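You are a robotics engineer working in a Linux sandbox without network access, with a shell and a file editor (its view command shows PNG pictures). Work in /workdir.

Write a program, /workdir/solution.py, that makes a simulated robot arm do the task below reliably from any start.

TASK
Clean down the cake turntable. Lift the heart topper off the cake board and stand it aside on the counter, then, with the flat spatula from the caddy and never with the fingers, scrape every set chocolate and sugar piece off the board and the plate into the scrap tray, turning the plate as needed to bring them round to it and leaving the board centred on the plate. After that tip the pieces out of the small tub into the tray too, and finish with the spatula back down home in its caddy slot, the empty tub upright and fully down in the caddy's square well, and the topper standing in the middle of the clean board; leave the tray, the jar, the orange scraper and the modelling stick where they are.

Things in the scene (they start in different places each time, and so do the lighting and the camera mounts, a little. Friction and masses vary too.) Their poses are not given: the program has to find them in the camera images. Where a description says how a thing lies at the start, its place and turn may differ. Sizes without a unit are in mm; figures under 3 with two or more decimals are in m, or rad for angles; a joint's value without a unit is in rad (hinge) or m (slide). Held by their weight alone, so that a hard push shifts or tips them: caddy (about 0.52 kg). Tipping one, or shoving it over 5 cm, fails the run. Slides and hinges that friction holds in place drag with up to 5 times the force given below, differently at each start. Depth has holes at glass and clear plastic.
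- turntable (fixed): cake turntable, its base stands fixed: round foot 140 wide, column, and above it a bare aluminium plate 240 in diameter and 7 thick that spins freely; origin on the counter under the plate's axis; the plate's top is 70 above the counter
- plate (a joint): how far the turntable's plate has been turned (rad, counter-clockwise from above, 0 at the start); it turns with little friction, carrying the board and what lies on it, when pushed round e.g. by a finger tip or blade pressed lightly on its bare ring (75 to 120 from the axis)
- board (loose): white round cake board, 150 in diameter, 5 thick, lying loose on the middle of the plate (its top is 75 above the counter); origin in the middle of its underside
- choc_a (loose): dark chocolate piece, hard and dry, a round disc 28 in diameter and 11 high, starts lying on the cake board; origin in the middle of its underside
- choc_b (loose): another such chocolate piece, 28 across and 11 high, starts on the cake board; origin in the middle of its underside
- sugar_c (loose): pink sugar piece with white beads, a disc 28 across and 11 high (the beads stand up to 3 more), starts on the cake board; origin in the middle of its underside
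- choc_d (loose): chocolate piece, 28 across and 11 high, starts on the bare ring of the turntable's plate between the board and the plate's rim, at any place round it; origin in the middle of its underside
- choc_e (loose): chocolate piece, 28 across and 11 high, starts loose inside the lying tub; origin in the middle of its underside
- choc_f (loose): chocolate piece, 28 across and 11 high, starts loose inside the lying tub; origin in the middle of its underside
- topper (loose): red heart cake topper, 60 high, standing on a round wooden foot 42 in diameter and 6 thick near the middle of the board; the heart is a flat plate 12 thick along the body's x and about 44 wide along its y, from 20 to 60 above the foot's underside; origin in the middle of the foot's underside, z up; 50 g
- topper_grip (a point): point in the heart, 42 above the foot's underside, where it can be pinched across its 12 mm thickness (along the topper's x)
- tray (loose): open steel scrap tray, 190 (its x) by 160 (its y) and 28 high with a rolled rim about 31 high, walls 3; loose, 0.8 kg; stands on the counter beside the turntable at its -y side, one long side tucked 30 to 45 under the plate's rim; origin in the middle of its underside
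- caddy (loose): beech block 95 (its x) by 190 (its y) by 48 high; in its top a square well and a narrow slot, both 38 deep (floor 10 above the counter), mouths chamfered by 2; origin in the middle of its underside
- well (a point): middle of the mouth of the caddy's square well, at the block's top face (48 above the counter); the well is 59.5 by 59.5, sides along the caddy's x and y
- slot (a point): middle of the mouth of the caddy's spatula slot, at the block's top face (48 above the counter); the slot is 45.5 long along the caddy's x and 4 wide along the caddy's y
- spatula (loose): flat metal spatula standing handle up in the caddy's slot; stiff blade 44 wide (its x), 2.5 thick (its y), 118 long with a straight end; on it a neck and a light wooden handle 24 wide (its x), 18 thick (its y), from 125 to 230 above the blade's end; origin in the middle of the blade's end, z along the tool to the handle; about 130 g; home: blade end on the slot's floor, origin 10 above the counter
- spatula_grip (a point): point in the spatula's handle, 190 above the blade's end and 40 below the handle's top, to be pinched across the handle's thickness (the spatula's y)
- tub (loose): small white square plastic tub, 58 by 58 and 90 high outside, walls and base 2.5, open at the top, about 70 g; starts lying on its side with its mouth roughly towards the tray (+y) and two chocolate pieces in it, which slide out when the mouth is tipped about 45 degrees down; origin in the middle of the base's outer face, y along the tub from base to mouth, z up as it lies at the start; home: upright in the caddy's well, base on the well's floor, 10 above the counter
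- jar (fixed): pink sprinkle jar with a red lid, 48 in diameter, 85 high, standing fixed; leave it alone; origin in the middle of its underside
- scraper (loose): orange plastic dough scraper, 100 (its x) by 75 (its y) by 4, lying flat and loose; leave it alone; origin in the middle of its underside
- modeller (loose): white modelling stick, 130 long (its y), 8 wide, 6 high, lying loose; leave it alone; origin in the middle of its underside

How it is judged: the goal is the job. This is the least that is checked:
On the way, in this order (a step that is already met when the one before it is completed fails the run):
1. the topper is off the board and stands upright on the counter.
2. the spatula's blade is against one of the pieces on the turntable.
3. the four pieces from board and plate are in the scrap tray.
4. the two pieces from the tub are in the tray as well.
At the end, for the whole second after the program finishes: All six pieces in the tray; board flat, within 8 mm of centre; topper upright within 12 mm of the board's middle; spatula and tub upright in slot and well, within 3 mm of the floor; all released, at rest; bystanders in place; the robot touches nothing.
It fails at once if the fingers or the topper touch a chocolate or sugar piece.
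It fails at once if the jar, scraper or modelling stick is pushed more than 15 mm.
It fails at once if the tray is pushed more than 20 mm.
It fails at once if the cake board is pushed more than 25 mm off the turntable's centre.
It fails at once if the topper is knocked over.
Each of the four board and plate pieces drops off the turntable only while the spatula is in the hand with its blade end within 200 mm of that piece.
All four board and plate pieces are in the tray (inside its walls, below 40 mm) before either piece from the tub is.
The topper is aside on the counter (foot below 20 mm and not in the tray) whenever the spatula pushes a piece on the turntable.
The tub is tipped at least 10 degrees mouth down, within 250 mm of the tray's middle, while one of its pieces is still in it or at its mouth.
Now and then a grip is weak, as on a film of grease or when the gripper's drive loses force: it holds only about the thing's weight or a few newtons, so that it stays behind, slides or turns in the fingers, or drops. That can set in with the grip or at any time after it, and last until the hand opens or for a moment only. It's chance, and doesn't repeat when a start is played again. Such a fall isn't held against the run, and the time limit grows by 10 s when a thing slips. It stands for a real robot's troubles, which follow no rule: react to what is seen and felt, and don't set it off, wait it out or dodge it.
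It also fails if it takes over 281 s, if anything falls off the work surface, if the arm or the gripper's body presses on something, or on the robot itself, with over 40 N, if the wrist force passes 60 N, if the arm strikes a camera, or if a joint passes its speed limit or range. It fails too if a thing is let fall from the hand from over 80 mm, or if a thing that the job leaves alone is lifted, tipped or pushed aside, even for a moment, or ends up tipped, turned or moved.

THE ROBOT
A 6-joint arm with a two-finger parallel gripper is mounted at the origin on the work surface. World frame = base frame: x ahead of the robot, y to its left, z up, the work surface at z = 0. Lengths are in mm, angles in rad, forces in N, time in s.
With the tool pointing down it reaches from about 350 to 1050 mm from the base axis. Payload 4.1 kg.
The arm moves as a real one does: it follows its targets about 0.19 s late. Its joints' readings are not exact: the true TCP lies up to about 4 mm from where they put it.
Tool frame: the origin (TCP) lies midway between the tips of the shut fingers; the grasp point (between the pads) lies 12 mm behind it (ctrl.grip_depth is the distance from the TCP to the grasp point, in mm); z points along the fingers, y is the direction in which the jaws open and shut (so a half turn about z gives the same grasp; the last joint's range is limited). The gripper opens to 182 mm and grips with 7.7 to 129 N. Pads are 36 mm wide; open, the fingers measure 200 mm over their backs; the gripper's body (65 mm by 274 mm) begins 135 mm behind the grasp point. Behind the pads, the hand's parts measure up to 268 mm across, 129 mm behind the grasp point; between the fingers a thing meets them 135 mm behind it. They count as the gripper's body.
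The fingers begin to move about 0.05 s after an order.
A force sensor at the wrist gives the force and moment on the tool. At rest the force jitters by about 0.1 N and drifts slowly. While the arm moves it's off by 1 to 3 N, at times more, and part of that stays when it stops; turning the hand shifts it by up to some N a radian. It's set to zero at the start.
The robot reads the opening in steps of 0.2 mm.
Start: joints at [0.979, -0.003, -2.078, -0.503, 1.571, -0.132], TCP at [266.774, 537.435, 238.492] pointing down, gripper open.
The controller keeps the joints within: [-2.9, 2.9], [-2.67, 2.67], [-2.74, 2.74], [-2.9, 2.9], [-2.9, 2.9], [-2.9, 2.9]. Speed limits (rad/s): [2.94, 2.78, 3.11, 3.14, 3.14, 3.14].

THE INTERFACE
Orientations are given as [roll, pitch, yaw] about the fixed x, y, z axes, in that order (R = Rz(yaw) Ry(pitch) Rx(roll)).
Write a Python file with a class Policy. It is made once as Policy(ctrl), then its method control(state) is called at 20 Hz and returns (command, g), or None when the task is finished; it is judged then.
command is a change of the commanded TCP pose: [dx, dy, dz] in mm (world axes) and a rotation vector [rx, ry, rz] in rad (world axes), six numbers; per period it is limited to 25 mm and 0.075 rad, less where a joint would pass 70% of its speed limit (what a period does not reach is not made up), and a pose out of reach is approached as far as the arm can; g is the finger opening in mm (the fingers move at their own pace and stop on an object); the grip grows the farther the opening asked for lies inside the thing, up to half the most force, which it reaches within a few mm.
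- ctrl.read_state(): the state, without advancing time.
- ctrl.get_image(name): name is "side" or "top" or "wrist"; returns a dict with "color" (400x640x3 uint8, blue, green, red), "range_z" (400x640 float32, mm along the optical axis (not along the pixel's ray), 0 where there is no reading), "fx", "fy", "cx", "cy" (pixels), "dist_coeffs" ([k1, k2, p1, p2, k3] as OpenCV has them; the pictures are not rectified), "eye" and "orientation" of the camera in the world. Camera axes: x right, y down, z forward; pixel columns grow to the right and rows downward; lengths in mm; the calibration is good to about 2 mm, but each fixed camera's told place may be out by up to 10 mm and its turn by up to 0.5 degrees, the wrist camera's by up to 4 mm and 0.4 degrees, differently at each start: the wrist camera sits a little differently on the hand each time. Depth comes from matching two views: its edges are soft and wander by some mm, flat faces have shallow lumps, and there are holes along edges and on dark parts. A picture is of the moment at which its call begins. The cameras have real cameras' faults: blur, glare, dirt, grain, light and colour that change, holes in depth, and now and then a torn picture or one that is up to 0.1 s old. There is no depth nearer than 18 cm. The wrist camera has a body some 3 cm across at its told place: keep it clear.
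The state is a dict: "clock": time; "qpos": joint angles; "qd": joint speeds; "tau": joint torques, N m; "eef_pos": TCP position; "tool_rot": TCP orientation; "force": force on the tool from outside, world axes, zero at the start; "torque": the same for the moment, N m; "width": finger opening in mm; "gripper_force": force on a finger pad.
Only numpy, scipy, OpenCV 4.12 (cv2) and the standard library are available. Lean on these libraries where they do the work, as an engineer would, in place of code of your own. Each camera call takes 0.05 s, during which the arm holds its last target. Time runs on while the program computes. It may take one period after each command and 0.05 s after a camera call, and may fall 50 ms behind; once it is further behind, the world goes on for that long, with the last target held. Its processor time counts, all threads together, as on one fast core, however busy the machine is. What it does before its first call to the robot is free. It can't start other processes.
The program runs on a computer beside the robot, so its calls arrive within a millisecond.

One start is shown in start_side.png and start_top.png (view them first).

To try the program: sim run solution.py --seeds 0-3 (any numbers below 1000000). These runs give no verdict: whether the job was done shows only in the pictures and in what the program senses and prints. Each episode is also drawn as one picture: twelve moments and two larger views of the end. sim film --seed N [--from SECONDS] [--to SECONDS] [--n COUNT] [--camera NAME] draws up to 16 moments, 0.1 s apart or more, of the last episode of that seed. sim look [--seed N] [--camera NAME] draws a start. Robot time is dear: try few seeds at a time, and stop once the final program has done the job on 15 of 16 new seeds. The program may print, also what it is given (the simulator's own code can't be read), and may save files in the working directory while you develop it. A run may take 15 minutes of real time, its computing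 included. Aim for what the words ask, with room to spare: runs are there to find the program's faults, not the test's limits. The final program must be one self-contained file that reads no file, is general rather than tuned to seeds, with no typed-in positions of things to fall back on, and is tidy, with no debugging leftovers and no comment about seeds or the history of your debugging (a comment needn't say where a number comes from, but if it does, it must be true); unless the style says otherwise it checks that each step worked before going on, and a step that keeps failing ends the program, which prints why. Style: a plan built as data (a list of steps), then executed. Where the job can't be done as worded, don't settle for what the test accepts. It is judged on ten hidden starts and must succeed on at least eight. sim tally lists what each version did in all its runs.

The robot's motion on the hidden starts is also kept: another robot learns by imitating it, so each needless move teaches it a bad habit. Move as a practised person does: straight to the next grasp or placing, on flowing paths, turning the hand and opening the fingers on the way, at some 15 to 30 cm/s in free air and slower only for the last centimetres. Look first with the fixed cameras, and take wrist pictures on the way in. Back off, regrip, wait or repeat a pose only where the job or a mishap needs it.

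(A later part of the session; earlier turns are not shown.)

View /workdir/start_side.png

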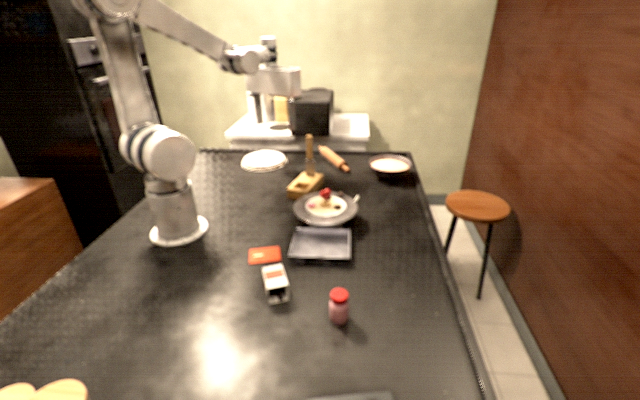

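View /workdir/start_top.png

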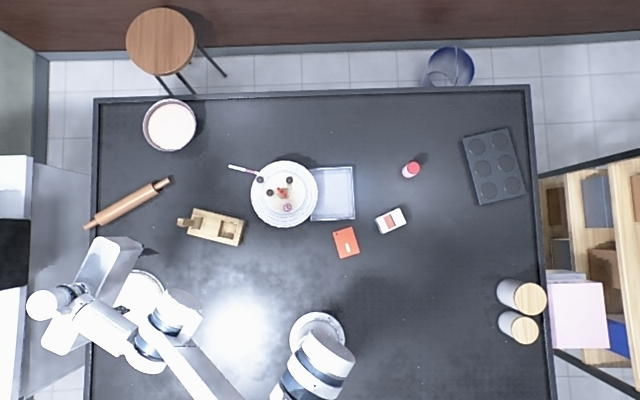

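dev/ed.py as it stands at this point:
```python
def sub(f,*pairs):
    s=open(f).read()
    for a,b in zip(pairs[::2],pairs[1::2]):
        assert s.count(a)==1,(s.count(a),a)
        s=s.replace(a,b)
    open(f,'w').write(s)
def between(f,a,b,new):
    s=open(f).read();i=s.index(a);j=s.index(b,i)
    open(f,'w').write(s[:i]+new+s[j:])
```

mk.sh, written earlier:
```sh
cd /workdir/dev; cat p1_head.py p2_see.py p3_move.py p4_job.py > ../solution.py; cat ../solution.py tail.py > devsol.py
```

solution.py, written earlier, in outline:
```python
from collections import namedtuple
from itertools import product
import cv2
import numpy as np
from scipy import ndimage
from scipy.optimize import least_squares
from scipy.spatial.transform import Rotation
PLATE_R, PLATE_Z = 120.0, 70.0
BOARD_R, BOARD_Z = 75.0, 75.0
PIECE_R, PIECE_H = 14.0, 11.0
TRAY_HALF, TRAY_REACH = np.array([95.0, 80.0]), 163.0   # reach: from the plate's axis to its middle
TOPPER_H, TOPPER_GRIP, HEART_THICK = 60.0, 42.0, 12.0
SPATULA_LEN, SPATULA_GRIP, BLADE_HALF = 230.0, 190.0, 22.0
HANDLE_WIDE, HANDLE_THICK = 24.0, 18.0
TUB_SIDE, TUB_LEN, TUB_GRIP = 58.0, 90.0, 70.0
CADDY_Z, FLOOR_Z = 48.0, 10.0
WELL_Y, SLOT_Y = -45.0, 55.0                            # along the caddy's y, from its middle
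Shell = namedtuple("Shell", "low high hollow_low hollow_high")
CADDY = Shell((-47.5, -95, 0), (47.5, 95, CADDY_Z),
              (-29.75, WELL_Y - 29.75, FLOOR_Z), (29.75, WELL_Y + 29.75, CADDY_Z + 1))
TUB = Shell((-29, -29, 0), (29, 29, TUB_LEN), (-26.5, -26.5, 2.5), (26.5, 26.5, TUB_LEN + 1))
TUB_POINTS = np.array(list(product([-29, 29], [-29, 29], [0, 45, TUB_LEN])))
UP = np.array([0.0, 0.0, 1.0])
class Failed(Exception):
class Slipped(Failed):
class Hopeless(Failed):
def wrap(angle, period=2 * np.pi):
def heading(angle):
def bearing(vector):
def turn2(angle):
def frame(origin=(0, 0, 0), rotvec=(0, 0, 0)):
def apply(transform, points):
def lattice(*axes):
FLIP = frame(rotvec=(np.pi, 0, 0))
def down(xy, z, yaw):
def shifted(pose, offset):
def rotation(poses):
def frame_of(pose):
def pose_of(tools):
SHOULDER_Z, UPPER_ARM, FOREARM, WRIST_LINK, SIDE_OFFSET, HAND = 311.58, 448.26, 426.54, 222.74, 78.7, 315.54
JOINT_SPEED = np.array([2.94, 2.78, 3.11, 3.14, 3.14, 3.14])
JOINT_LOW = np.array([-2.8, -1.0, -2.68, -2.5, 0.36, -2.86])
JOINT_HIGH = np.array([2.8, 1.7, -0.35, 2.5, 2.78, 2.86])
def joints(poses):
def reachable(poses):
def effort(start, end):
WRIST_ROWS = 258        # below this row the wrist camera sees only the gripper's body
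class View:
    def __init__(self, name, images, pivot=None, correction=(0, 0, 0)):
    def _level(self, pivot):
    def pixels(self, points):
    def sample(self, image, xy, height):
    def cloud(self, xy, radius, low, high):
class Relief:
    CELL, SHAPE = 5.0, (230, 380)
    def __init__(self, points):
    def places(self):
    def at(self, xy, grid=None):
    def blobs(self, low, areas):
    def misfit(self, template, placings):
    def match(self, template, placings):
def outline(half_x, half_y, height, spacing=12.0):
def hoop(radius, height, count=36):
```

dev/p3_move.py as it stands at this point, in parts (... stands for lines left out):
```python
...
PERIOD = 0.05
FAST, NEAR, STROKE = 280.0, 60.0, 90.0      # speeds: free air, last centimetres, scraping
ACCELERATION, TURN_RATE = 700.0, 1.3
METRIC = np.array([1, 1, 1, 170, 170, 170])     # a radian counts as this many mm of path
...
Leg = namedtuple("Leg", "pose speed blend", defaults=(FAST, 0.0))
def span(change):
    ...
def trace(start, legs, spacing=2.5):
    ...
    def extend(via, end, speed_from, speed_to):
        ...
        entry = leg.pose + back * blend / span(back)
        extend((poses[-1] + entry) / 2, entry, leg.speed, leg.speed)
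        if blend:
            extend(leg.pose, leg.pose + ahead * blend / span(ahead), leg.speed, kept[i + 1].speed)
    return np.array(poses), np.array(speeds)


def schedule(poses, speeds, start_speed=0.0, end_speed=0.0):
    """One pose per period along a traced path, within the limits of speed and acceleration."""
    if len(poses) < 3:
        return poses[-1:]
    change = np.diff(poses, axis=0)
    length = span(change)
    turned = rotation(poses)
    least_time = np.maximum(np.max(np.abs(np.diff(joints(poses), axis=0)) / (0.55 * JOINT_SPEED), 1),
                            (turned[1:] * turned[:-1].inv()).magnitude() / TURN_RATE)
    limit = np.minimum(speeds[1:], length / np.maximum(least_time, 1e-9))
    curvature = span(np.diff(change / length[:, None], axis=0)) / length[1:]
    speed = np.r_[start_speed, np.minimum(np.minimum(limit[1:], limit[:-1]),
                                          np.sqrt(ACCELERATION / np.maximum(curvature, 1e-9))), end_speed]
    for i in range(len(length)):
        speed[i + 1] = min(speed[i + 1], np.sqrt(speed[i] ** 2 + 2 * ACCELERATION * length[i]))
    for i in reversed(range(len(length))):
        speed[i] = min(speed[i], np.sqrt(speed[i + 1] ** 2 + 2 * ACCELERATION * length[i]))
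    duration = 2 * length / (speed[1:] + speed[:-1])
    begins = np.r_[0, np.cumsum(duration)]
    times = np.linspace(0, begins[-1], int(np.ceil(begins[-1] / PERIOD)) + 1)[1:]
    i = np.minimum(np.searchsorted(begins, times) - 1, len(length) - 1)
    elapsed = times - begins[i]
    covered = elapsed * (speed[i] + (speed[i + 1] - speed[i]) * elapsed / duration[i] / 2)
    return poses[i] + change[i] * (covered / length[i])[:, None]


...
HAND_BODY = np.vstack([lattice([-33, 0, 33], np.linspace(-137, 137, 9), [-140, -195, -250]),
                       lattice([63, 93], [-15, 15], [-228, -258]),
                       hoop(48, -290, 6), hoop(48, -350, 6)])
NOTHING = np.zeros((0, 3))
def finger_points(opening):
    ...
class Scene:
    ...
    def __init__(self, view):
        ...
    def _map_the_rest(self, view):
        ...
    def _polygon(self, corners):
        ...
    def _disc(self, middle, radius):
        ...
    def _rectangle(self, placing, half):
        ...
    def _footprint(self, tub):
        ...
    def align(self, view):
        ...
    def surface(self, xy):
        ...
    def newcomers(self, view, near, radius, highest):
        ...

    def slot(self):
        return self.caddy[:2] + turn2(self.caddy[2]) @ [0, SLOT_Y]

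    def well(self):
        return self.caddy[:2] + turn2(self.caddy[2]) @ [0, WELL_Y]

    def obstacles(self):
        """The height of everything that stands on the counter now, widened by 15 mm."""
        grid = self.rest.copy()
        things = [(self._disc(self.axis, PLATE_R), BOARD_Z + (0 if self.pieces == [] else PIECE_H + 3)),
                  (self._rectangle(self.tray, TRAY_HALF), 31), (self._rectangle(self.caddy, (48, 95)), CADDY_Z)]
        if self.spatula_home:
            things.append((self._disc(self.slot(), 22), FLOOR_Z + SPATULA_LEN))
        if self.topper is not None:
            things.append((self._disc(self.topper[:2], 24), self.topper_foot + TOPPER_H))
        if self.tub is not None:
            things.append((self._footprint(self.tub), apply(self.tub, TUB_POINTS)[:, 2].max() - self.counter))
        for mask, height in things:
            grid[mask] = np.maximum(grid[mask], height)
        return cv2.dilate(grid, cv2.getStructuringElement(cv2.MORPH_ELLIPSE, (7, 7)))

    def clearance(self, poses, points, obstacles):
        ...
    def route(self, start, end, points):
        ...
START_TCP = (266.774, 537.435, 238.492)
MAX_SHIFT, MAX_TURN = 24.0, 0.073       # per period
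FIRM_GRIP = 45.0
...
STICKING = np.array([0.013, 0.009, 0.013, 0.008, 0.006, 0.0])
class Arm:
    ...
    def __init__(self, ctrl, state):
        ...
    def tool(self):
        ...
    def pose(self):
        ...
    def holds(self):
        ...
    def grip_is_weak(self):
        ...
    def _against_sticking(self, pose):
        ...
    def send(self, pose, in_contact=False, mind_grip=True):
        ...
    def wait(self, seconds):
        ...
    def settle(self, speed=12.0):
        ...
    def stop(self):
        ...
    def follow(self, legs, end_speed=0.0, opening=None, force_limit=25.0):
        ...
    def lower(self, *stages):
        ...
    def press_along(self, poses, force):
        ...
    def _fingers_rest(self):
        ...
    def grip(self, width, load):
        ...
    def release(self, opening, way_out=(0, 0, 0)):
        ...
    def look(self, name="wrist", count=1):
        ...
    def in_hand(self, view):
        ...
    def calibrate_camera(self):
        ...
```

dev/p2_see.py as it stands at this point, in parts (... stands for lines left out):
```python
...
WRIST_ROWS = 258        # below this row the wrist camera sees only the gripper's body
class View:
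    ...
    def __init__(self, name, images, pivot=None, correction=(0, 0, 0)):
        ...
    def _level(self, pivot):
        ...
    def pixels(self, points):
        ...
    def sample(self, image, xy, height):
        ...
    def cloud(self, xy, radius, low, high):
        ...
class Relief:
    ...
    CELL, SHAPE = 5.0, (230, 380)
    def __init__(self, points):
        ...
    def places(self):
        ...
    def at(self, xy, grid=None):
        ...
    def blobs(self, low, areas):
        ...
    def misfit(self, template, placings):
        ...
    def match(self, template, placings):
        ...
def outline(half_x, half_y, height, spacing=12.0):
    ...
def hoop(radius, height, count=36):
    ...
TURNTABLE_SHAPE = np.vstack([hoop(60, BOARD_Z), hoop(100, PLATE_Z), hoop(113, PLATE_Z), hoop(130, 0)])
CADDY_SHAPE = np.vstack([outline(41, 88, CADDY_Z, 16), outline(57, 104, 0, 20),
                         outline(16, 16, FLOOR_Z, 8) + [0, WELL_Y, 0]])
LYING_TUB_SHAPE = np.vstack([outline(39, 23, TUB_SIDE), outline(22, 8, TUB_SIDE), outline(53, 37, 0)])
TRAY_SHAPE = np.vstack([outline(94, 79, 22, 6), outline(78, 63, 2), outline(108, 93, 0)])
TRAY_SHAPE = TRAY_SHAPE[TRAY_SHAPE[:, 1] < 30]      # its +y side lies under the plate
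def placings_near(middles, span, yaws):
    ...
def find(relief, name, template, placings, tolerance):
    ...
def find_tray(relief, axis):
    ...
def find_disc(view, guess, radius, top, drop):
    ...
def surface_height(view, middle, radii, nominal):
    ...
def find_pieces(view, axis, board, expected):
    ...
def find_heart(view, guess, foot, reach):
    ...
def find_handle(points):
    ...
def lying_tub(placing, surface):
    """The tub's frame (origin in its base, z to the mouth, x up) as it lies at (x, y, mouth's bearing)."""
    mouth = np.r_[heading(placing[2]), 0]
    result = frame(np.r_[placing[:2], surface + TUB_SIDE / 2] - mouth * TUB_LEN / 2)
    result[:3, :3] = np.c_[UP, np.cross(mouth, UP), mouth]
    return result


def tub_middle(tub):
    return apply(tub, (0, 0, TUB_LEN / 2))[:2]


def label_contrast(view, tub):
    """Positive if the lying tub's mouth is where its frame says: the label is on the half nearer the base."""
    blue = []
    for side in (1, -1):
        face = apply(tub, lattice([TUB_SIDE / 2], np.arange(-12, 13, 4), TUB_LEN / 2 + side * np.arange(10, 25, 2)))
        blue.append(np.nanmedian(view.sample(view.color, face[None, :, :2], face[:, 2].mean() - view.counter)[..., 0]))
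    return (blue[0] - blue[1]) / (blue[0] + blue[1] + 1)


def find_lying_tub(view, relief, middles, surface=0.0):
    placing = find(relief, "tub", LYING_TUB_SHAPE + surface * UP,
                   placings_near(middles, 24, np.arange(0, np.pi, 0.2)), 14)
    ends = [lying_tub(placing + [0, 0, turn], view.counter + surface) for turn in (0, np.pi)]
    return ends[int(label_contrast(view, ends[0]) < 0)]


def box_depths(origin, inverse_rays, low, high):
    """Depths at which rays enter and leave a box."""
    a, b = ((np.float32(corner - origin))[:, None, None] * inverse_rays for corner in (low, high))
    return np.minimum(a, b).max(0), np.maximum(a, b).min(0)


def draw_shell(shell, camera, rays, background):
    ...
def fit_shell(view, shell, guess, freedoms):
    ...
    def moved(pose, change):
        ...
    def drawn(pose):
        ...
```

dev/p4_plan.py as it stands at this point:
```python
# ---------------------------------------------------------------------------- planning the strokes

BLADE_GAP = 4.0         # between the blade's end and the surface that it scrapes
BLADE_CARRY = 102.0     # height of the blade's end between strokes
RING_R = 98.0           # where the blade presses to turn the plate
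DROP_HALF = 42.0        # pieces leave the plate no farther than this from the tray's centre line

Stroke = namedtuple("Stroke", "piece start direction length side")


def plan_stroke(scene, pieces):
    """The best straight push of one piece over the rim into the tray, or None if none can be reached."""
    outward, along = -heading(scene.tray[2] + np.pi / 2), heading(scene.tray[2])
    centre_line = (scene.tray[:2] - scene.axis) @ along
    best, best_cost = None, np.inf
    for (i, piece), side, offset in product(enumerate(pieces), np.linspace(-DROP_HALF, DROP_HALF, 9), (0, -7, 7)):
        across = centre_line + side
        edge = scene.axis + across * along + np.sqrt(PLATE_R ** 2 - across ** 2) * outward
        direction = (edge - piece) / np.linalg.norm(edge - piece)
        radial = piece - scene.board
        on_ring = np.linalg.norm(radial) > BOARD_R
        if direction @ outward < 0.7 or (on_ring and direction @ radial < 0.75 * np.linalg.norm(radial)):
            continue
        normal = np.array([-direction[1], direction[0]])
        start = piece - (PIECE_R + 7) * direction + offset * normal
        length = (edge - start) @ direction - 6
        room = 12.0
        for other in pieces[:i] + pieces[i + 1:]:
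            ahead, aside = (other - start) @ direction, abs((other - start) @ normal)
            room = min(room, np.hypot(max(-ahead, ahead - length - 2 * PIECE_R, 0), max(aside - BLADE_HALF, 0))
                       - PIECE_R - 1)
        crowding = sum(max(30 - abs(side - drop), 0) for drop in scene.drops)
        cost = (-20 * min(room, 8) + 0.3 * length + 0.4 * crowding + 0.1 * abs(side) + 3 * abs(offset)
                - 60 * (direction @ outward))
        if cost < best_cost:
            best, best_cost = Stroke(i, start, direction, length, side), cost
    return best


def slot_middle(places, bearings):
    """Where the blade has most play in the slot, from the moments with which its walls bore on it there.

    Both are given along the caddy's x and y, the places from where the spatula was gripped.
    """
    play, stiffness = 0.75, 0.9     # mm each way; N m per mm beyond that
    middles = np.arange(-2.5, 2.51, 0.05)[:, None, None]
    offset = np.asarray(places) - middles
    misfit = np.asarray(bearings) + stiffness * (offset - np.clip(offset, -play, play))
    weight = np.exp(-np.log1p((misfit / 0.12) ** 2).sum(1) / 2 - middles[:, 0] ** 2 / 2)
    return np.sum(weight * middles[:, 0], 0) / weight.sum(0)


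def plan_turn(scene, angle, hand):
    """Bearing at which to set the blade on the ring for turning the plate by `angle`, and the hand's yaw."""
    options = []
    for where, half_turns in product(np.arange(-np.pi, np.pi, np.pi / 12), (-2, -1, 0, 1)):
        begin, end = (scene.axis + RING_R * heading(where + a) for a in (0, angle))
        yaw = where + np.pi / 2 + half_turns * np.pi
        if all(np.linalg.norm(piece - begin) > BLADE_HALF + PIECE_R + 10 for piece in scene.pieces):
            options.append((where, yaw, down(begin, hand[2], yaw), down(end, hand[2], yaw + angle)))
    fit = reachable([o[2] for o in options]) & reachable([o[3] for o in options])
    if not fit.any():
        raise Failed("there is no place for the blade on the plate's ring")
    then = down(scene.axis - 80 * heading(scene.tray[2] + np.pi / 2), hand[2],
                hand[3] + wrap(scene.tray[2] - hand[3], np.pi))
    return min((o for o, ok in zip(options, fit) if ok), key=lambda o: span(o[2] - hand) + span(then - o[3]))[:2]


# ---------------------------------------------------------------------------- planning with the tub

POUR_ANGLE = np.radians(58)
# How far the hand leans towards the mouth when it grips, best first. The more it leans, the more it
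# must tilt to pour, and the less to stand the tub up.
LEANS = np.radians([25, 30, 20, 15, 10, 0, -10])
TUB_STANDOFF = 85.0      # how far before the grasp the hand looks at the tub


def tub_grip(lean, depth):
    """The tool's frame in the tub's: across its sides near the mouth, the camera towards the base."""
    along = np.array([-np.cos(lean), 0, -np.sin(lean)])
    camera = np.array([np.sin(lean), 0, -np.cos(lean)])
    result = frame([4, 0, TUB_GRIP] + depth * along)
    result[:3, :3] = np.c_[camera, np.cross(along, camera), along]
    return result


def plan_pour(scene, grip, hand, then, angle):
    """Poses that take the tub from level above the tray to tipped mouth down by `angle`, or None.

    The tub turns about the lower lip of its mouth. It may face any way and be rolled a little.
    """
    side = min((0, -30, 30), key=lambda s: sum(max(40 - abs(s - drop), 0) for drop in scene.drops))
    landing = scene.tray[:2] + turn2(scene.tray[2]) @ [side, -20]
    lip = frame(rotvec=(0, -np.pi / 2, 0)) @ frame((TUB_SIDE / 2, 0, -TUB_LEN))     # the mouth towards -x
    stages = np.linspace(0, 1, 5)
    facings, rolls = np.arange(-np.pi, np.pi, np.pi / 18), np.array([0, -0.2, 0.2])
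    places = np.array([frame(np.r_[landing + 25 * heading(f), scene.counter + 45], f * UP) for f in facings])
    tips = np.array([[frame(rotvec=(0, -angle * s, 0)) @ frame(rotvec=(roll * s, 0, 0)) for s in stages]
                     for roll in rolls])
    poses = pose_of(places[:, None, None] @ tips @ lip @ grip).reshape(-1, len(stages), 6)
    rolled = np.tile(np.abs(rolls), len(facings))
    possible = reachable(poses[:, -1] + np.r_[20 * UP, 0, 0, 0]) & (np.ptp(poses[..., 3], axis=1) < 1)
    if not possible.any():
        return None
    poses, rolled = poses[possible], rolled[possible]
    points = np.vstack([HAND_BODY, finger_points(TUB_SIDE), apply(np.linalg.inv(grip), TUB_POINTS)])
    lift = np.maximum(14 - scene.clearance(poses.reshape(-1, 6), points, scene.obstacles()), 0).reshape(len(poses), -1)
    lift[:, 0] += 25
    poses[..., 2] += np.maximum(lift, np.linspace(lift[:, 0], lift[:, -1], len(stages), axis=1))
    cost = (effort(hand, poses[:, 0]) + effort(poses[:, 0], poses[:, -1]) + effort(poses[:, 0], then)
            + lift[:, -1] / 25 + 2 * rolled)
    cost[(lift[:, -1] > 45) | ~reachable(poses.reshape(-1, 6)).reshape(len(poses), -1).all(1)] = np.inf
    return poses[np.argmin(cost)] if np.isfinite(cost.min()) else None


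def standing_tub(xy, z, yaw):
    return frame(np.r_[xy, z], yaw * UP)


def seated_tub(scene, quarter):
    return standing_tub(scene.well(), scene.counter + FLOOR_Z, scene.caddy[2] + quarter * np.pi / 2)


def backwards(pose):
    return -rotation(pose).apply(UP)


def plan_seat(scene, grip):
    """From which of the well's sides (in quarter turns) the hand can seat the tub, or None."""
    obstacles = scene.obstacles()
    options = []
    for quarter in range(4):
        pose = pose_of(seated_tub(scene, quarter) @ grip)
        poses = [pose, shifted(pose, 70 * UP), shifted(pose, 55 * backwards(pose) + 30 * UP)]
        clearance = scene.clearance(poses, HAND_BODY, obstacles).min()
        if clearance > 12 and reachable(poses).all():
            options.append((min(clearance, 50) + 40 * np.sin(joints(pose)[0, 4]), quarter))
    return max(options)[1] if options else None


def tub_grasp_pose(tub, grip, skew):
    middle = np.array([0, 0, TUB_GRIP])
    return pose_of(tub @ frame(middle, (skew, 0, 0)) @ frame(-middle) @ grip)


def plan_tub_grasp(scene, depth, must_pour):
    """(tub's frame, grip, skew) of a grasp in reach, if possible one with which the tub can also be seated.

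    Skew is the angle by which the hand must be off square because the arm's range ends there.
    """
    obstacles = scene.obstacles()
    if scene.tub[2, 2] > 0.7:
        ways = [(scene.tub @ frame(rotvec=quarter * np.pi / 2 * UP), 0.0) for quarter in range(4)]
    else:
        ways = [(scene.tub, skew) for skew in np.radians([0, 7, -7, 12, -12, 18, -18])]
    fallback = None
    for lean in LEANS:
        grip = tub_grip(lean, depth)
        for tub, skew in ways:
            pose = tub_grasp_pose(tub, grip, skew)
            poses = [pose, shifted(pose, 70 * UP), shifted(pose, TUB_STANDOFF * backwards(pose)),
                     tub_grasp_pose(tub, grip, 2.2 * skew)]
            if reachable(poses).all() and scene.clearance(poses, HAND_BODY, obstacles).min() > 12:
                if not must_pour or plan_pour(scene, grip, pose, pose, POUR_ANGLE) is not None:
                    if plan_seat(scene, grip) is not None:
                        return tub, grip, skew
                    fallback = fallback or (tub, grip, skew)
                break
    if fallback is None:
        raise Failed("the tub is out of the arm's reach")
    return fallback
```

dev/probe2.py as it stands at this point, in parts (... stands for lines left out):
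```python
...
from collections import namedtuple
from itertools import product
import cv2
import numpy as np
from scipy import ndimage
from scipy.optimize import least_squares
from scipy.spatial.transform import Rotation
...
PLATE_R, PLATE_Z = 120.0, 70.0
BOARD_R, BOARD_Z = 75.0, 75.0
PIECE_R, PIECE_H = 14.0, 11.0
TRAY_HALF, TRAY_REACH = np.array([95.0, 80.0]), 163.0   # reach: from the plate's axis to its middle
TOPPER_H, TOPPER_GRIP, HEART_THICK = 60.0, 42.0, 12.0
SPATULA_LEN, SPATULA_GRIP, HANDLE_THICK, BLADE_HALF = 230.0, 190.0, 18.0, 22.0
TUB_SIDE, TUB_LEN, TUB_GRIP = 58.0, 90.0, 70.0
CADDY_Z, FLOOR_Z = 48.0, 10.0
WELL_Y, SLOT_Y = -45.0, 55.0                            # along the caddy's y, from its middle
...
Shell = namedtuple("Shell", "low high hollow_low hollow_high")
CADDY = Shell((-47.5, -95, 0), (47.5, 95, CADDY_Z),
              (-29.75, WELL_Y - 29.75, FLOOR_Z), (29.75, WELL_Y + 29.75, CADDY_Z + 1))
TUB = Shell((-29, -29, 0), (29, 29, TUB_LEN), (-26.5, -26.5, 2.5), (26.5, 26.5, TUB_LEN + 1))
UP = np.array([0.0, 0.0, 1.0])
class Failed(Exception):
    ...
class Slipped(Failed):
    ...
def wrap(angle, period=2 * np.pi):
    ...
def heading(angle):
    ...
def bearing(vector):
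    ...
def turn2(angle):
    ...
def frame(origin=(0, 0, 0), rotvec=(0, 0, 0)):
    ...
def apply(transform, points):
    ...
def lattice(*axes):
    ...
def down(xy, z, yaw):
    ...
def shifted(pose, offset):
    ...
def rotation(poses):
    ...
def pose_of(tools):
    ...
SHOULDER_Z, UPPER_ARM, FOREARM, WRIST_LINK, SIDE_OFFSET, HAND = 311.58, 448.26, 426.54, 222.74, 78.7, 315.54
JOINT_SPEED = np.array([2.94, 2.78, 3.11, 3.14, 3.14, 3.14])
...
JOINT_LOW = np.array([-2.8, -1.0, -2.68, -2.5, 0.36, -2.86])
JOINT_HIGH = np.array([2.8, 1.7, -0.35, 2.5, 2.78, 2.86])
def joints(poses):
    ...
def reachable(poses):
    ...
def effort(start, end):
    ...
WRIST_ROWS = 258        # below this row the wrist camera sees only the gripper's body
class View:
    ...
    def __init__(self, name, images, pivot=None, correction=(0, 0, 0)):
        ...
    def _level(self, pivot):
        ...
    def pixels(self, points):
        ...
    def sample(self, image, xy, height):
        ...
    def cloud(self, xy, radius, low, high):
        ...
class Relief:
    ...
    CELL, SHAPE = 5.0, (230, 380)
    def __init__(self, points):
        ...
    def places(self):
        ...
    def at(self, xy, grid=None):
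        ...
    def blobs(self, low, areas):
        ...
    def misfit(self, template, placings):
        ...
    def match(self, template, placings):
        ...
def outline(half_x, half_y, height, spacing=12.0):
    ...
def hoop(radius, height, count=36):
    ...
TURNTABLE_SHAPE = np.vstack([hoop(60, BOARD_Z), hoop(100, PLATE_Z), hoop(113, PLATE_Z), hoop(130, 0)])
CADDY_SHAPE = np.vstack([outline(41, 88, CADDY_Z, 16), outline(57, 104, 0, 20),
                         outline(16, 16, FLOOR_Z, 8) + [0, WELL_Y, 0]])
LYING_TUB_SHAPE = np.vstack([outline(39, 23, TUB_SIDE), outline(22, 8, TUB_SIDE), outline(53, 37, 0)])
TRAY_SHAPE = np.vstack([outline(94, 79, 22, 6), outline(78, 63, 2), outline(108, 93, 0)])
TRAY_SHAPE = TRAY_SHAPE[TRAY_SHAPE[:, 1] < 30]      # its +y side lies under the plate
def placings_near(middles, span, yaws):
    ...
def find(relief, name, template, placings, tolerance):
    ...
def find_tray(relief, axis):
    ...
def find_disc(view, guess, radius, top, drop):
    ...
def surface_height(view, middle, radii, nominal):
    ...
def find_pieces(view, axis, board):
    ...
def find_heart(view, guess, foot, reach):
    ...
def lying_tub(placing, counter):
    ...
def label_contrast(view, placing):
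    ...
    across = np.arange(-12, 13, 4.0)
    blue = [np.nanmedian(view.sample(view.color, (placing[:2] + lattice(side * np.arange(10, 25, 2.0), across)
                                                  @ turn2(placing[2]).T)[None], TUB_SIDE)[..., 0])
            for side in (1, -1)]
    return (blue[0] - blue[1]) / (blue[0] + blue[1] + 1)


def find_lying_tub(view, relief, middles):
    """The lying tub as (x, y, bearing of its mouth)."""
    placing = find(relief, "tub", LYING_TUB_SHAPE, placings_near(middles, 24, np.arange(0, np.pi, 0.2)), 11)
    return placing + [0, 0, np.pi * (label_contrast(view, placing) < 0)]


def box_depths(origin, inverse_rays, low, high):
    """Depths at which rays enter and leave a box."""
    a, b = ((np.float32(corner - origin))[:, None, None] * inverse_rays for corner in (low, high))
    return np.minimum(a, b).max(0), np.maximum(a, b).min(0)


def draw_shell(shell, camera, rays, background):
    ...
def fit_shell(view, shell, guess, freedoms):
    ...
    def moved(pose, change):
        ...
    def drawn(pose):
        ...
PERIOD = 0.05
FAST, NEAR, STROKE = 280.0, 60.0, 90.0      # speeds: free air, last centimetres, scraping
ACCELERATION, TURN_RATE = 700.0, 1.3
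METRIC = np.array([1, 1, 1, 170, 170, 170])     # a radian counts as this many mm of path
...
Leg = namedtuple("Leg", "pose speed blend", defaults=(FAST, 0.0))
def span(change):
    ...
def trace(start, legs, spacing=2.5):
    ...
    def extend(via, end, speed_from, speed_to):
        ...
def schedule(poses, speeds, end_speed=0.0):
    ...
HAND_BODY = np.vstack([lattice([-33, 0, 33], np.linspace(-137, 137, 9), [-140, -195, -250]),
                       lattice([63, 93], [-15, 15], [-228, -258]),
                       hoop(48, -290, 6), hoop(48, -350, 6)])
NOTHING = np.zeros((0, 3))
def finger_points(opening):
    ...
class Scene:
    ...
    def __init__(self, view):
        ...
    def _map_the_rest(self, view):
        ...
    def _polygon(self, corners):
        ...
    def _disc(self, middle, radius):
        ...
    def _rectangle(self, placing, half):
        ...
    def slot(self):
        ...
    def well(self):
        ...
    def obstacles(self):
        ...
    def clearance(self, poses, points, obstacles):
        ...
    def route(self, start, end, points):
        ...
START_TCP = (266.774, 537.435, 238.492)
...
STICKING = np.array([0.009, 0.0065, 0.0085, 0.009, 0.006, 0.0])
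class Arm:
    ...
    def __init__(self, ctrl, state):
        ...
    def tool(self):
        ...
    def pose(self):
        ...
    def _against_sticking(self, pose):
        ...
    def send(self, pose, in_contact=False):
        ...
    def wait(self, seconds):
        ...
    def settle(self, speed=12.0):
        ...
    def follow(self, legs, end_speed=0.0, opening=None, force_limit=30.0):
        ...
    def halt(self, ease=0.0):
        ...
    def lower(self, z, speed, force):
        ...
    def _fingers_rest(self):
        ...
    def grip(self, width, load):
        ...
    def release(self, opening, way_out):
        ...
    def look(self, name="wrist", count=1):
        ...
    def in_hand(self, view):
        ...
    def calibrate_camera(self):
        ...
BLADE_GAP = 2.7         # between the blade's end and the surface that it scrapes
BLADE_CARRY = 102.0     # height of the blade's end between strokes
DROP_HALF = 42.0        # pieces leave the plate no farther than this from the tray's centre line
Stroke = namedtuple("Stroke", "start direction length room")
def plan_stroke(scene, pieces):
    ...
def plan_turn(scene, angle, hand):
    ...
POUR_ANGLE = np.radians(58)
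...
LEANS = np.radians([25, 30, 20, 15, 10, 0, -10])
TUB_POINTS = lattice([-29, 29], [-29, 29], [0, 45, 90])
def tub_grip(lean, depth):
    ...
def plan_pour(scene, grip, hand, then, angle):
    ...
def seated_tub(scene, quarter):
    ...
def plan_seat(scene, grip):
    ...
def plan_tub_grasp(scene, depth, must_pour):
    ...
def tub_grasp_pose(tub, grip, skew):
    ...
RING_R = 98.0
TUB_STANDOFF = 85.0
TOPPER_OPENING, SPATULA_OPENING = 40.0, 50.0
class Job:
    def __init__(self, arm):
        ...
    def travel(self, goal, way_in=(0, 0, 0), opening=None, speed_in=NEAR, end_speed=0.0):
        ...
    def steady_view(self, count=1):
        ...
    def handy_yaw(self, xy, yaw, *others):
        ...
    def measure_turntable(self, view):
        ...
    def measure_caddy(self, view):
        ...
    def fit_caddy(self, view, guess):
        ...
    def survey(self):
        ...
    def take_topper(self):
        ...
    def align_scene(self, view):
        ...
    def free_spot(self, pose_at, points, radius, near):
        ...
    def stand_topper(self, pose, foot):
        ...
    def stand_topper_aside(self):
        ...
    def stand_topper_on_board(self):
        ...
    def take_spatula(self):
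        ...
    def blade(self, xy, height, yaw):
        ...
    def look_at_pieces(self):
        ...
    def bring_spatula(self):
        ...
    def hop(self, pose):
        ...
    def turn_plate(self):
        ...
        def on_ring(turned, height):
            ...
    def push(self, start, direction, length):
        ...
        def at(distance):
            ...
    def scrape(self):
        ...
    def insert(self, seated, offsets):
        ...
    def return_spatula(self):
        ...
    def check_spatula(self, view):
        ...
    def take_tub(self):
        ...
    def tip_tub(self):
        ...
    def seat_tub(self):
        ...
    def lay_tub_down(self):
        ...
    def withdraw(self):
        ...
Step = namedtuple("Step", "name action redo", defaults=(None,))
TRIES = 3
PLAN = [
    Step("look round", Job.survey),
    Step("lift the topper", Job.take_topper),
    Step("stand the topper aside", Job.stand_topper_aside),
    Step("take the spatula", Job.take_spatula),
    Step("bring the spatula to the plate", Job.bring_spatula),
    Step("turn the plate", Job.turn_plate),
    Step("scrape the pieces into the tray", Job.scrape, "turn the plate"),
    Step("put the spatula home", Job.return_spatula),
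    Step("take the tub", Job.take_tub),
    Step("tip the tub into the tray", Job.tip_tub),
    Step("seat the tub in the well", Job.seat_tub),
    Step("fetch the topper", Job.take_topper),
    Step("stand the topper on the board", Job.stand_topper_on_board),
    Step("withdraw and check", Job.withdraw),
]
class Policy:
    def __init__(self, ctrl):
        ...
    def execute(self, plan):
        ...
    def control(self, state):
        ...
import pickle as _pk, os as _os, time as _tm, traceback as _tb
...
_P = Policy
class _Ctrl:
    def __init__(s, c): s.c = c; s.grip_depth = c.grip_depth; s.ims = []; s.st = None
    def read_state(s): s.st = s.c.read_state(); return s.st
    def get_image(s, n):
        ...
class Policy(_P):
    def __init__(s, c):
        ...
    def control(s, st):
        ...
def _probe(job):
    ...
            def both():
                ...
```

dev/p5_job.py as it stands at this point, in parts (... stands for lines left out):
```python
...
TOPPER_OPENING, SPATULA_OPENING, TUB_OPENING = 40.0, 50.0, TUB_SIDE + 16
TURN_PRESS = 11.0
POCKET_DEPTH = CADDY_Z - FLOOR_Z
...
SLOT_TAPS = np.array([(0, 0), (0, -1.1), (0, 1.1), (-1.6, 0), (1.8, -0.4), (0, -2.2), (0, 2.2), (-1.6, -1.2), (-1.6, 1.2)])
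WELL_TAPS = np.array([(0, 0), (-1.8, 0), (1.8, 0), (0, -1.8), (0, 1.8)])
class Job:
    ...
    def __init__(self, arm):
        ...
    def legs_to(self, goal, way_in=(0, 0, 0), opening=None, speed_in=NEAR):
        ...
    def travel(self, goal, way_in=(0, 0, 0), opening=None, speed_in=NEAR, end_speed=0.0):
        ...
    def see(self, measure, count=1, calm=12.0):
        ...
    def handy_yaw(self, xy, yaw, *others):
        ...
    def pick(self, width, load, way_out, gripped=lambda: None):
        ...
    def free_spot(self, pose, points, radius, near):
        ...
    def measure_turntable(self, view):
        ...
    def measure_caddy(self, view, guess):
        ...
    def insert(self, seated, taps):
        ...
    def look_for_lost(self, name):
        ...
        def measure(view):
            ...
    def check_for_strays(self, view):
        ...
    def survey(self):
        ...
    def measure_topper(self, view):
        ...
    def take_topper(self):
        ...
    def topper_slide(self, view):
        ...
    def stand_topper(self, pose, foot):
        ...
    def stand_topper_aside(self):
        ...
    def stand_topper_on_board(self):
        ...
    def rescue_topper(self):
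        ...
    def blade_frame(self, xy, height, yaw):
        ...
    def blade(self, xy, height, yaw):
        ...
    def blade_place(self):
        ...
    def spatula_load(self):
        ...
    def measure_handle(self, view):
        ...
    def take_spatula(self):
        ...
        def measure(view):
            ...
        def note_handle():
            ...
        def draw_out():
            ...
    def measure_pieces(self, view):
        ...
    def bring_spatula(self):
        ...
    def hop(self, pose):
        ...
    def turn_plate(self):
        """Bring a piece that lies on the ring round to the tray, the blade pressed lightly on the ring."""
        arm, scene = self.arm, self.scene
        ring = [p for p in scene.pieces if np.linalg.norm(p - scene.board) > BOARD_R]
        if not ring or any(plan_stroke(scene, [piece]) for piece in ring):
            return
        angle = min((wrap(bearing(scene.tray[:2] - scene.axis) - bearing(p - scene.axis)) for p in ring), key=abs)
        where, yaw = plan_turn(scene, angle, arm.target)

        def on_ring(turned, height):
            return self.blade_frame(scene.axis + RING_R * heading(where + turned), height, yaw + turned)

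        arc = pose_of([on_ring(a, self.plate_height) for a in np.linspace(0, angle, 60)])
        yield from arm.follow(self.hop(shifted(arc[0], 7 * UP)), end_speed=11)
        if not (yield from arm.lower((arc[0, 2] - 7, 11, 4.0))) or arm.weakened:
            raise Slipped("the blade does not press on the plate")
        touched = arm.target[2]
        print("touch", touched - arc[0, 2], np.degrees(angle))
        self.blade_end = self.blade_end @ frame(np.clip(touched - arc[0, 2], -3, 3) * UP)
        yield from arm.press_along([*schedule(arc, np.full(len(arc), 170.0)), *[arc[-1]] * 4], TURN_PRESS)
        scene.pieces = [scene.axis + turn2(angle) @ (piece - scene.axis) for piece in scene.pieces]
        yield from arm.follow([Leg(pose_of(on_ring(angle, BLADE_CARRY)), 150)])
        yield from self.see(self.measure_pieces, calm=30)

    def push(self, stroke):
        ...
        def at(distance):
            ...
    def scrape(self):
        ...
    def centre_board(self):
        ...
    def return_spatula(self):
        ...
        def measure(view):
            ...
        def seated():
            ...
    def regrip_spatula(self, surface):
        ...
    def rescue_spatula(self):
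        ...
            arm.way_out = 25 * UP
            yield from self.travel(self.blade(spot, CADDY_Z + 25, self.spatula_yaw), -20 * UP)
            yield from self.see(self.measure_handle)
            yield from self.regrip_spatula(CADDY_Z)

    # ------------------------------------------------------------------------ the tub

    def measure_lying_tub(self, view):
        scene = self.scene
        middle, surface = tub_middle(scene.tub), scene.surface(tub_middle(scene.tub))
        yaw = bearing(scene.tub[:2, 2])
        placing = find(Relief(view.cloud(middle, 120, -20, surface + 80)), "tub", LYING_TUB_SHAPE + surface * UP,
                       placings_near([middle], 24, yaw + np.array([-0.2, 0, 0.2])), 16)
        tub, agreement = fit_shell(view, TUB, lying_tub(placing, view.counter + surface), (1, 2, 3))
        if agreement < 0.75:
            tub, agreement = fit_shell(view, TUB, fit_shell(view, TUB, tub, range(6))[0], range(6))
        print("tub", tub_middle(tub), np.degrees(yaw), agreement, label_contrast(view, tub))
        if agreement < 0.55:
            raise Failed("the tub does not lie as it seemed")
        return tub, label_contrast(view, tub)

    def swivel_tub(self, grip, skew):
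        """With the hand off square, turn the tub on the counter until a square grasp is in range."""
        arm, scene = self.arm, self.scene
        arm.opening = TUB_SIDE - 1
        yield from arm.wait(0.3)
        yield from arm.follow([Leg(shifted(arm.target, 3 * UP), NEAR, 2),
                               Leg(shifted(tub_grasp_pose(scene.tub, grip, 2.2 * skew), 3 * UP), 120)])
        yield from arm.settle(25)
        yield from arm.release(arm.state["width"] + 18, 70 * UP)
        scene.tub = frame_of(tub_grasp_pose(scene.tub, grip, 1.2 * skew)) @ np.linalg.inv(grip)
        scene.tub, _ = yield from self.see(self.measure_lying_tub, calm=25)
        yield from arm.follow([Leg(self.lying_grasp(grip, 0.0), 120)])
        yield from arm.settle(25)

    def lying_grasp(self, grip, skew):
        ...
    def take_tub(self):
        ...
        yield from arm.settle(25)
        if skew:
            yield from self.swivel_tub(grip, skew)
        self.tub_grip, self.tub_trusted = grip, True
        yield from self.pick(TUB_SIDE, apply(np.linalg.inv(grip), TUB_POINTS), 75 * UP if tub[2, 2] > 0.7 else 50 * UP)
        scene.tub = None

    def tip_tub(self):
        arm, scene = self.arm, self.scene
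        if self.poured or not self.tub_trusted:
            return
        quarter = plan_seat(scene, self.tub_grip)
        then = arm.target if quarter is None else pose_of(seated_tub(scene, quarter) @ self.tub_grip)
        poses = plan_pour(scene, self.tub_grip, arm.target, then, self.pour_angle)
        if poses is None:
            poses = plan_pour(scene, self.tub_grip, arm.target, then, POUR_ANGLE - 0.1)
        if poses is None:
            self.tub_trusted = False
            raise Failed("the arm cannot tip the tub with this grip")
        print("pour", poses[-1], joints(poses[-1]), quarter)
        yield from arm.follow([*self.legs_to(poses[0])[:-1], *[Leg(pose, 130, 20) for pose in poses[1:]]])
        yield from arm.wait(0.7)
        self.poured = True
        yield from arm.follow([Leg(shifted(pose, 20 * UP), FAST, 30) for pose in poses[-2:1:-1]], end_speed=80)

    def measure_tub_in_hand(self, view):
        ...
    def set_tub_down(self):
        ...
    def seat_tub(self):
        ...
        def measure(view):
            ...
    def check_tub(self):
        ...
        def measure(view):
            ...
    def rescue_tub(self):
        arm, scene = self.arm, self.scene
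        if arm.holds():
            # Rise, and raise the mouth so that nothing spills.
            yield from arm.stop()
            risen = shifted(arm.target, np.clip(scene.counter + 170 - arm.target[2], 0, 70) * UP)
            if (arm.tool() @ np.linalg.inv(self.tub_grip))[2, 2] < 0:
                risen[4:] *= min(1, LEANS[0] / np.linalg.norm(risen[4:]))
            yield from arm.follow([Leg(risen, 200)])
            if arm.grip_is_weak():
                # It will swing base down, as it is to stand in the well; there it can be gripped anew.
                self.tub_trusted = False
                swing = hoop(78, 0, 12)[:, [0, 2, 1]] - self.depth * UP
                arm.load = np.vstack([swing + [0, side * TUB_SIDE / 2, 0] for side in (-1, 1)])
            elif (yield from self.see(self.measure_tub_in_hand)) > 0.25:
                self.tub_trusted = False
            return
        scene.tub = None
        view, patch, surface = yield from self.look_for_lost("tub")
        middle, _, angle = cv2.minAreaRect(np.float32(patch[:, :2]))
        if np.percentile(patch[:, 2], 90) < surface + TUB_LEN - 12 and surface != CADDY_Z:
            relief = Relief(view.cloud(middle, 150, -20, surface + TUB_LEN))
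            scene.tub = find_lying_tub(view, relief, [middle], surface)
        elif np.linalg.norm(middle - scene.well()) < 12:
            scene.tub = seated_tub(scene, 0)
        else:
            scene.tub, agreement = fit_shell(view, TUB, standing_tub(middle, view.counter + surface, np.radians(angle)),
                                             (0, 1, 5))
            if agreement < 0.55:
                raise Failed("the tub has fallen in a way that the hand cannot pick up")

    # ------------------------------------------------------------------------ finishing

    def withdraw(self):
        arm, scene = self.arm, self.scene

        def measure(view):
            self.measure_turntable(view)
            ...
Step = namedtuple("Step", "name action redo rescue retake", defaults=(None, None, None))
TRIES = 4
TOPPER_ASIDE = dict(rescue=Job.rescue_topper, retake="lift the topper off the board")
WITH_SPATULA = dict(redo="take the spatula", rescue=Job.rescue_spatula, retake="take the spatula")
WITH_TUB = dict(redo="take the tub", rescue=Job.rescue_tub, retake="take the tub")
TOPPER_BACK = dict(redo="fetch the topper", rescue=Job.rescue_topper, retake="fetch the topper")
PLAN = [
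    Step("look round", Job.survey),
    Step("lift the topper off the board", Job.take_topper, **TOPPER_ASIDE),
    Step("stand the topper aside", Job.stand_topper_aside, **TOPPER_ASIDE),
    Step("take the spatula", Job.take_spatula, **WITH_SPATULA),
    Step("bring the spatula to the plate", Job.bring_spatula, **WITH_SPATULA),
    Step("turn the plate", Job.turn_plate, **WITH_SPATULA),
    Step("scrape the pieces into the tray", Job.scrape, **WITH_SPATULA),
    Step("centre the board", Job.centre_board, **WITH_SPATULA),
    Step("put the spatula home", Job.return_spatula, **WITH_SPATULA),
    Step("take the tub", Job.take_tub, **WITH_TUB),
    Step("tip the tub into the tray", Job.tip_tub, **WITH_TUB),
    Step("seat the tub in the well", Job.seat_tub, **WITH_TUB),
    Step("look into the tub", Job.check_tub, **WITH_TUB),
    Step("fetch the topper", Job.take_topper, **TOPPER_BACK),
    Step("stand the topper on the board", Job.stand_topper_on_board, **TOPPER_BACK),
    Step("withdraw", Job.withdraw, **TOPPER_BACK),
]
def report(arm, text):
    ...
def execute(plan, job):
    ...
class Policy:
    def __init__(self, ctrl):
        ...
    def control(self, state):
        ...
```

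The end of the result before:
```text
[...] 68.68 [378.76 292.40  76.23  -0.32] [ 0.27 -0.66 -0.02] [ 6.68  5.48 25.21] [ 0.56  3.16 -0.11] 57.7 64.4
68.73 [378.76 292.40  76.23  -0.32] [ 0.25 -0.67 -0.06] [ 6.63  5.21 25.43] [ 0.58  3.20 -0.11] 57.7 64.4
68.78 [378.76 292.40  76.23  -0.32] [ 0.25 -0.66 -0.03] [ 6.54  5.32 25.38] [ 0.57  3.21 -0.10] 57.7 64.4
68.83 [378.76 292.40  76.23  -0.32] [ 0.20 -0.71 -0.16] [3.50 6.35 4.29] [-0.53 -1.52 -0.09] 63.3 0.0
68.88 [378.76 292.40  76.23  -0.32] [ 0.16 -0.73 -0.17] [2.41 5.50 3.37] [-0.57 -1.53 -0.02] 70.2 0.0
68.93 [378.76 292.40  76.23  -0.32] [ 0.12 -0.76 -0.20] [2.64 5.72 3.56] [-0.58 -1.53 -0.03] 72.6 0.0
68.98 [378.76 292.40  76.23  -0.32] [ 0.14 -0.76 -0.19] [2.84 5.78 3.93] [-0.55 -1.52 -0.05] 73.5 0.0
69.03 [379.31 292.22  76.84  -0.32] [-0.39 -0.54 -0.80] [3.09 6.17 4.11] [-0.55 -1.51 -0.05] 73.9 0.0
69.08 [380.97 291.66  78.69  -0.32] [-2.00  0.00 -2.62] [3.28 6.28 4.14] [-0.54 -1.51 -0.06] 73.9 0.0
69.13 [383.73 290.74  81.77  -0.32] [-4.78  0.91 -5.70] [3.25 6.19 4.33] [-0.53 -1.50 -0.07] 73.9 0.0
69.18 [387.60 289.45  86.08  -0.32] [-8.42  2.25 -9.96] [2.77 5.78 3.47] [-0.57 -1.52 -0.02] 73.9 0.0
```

```bash
cd /workdir/dev; cat > e1.py <<'EOF'
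from ed import *
sub('p3_move.py',
 'def schedule(poses, speeds, start_speed=0.0, end_speed=0.0):','def schedule(poses, speeds, start_speed=0.0, end_speed=0.0, acceleration=ACCELERATION):',
 'np.sqrt(speed[i] ** 2 + 2 * ACCELERATION * length[i])','np.sqrt(speed[i] ** 2 + 2 * acceleration * length[i])',
 'np.sqrt(speed[i + 1] ** 2 + 2 * ACCELERATION * length[i])','np.sqrt(speed[i + 1] ** 2 + 2 * acceleration * length[i])',
 'def obstacles(self):','def obstacles(self, with_tub=True):',
 '        if self.tub is not None:\n            things','        if self.tub is not None and with_tub:\n            things')
sub('p2_see.py',
'''def tub_middle(tub):''','''def standing_tub(xy, z, yaw):
    return frame(np.r_[xy, z], yaw * UP)


def stands(tub):
    return tub[2, 2] > 0.7


def end_for_end(tub):
    return tub @ frame(TUB_LEN * UP, (np.pi, 0, 0))


def tub_middle(tub):''')
between('p2_see.py','def find_lying_tub','def box_depths','''def find_lying_tub(view, relief, middles):
    placing = find(relief, "tub", LYING_TUB_SHAPE, placings_near(middles, 24, np.arange(0, np.pi, 0.2)), 14)
    tub = lying_tub(placing, view.counter)
    return tub if label_contrast(view, tub) > 0 else end_for_end(tub)


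''')
open('p2_see.py','a').write('''
def fit_tub_freely(view, guess):
    return fit_shell(view, TUB, fit_shell(view, TUB, guess, range(6))[0], range(6))


def find_fallen_tub(view, patch):
    """The frame of a tub that has come to rest in any way, from the points (x, y, height) of its top."""
    middle, sides, angle = cv2.minAreaRect(np.float32(patch[:, :2]))
    yaw = np.radians(angle) + (sides[0] < sides[1]) * np.pi / 2
    top = view.counter + np.percentile(patch[:, 2], 90)
    flat = lying_tub(np.r_[middle, yaw], top - TUB_SIDE)
    on_edge = flat @ frame((-8, 0, 0), np.pi / 4 * UP)
    guesses = [standing_tub(middle, top - TUB_LEN, yaw), flat, end_for_end(flat), on_edge, end_for_end(on_edge)]
    tub, agreement = max((fit_tub_freely(view, guess) for guess in guesses), key=lambda fit: fit[1])
    if agreement < 0.7:
        raise Failed("the tub is not clearly seen")
    tub = max((tub @ frame(rotvec=quarter * np.pi / 2 * UP) for quarter in range(4)), key=lambda way: way[2, 0])
    return tub if stands(tub) or label_contrast(view, tub) > -0.04 else end_for_end(tub)

''')
sub('p4_plan.py','''def standing_tub(xy, z, yaw):
    return frame(np.r_[xy, z], yaw * UP)


''','',
'''    obstacles = scene.obstacles()
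    if scene.tub[2, 2] > 0.7:''','''    obstacles, others = scene.obstacles(), scene.obstacles(with_tub=False)
    fingers = finger_points(TUB_SIDE - 18)      # the obstacles' margin makes up the rest of their width
    if stands(scene.tub):''',
'''            if reachable(poses).all() and scene.clearance(poses, HAND_BODY, obstacles).min() > 12:
''','''            if (reachable(poses).all() and scene.clearance(poses, HAND_BODY, obstacles).min() > 12
                    and scene.clearance(poses[:3], fingers, others).min() > -3):
''',
'(lift[:, -1] > 45)','(lift[:, -1] > POUR_LIFT)',
'POUR_ANGLE = np.radians(58)\n','POUR_ANGLE = np.radians(58)\nPOUR_Z, POUR_LIFT = 45.0, 22.0      # height of the lip above the counter, and how much more it may be\n',
'scene.counter + 45]','scene.counter + POUR_Z]')
between('p5_job.py','    def measure_lying_tub','    def swivel_tub','''    def measure_tub(self, view):
        scene = self.scene
        tub, agreement = scene.tub, 0.0
        if tub[2, 0] > 0.99:        # flat on its side
            middle, surface = tub_middle(tub), scene.surface(tub_middle(tub))
            placings = placings_near([middle], 24, bearing(tub[:2, 2]) + np.array([-0.2, 0, 0.2]))
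            relief = Relief(view.cloud(middle, 120, -20, surface + 80))
            placing, _ = relief.match(LYING_TUB_SHAPE + surface * UP, placings)
            tub, agreement = fit_shell(view, TUB, lying_tub(placing, view.counter + surface), (1, 2, 3))
        if agreement < 0.75:
            tub, agreement = fit_tub_freely(view, tub)
        print("tub", tub_middle(tub), agreement, label_contrast(view, tub))
        if agreement < 0.6:
            raise Slipped("the tub does not lie as it seemed")
        scene.tub = tub
        return view

''')
between('p5_job.py','        scene.tub, _ = yield from self.see(self.measure_lying_tub','    def tip_tub','''        yield from self.see(self.measure_tub, calm=25)
        yield from arm.follow([Leg(self.nearby_grasp(scene.tub, grip, 0.0), 120)])
        yield from arm.settle(25)

    def nearby_grasp(self, tub, grip, skew):
        grasp = tub_grasp_pose(tub, grip, skew)
        q = joints(grasp)[0]
        if abs(grasp[3] - self.arm.target[3]) > 1 or np.any((q < JOINT_LOW - 0.03) | (q > JOINT_HIGH + 0.03)):
            raise Failed("the tub lies at another angle than it seemed")
        return grasp

    def take_tub(self):
        arm, scene = self.arm, self.scene
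        if arm.holds():
            return
        scene.tub, grip, skew = plan_tub_grasp(scene, self.depth, not self.poured)
        grasp = tub_grasp_pose(scene.tub, grip, skew)
        back = backwards(grasp)
        print("lean", np.degrees([np.arcsin(grip[0, 0]), skew]))
        yield from self.travel(shifted(grasp, TUB_STANDOFF * back), -30 * back, TUB_OPENING + 70 * abs(skew), 150)
        if not scene.in_well(tub_middle(scene.tub)):
            view = yield from self.see(self.measure_tub)
            if not stands(scene.tub) and label_contrast(view, scene.tub) < -0.04:
                scene.tub = end_for_end(scene.tub)
                raise Failed("the tub's mouth is at its other end")
            grasp = self.nearby_grasp(scene.tub, grip, skew)
        yield from arm.follow([Leg(shifted(grasp, 58 * back), 120, 12), Leg(grasp, 80)], force_limit=12)
        yield from arm.settle(25)
        if skew:
            yield from self.swivel_tub(grip, skew)
        self.tub_grip, self.tub_trusted = grip, True
        yield from self.pick(TUB_SIDE, apply(np.linalg.inv(grip), TUB_POINTS), (75 if stands(scene.tub) else 50) * UP)
        scene.tub = None

''')
between('p5_job.py','''        view, patch, surface = yield from self.look_for_lost("tub")''','    # ------------------------------------------------------------------------ finishing','''        view, patch, _ = yield from self.look_for_lost("tub")
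        seated = scene.in_well(patch[:, :2].mean(0)) and patch[:, 2].max() < FLOOR_Z + TUB_LEN + 6
        scene.tub = seated_tub(scene, 0) if seated else find_fallen_tub(view, patch)

''')
sub('p3_move.py','''    def obstacles(self, with''','''    def in_well(self, xy):
        return np.linalg.norm(xy - self.well()) < 10

    def obstacles(self, with''')
sub('p5_job.py','schedule(arc, np.full(len(arc), 170.0))','schedule(arc, np.full(len(arc), 180.0), acceleration=220)',
'print("pour", poses[-1], joints(poses[-1]), quarter)','print("pour", poses[-1], joints(poses[-1]), quarter, apply(frame_of(poses[-1]) @ np.linalg.inv(self.tub_grip), (-29, 0, 90))[2] - scene.counter)')
EOF
python e1.py && sh mk.sh && cat > t5.py <<'EOF'
import pickle,glob,sys,time,numpy as np
sys.path.insert(0,'..')
from solution import *
np.set_printoptions(suppress=True,precision=2)
log,ims,off=pickle.load(open(glob.glob('../data/run_*3704*')[0],'rb'))
print([(n,round(s['clock'],1)) for n,s,i in ims])
def f(i): k=dict(i);k['range_z']=i['range_z'].astype(np.float32);return k
W=[(s,f(i)) for n,s,i in ims if n=='wrist' and s['clock']>57]
st=W[0][0];tool=frame(st['eef_pos'],Rotation.from_euler('xyz',st['tool_rot']).as_rotvec())
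v=View('wrist',[W[0][1],W[1][1]],tool[:3,3],tool[:3,:3]@off)
sc=Scene(View('top',[f(i) for n,s,i in ims if n=='top'][:4]))
sc.tub=None;sc.topper=None
P=sc.newcomers(v,np.array([538,-308]),260,250);print([len(p) for p in P],P[0].mean(0))
t=time.process_time();tub=find_fallen_tub(v,P[0]);print(tub,time.process_time()-t,label_contrast(v,tub),fit_tub_freely(v,tub)[1])
sc.tub=tub
print(plan_tub_grasp(sc,12,True))
EOF
python t5.py
```

```text
[('top', 0.1), ('top', 0.1), ('top', 0.1), ('top', 0.1), ('wrist', 0.3), ('wrist', 3.4), ('wrist', 5.7), ('wrist', 9.2), ('wrist', 9.2), ('wrist', 11.4), ('wrist', 16.9), ('wrist', 19.3), ('wrist', 19.3), ('wrist', 20.9), ('wrist', 23.6), ('wrist', 26.4), ('wrist', 29.2), ('wrist', 30.1), ('wrist', 30.5), ('wrist', 31.6), ('wrist', 33.6), ('wrist', 37.4), ('wrist', 41.8), ('wrist', 44.9), ('wrist', 48.3), ('wrist', 52.7), ('wrist', 58.5), ('wrist', 58.5), ('top', 58.5), ('side', 58.5)]
[290] [ 572.93 -281.36   60.29]
[[   0.04   -0.49   -0.87  618.79]
 [  -0.44    0.78   -0.45 -261.16]
 [   0.9     0.4    -0.18   52.04]
 [   0.      0.      0.      1.  ]] 0.4837381620000003 0.27182046 0.978604177279674
(array([[   0.04,   -0.49,   -0.87,  618.79],
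       [  -0.44,    0.78,   -0.45, -261.16],
       [   0.9 ,    0.4 ,   -0.18,   52.04],
       [   0.  ,    0.  ,    0.  ,    1.  ]]), array([[ 0.34,  0.  , -0.94, -7.28],
       [ 0.  , -1.  ,  0.  ,  0.  ],
       [-0.94, -0.  , -0.34, 65.9 ],
       [ 0.  ,  0.  ,  0.  ,  1.  ]]), np.float64(0.12217304763960307))
```

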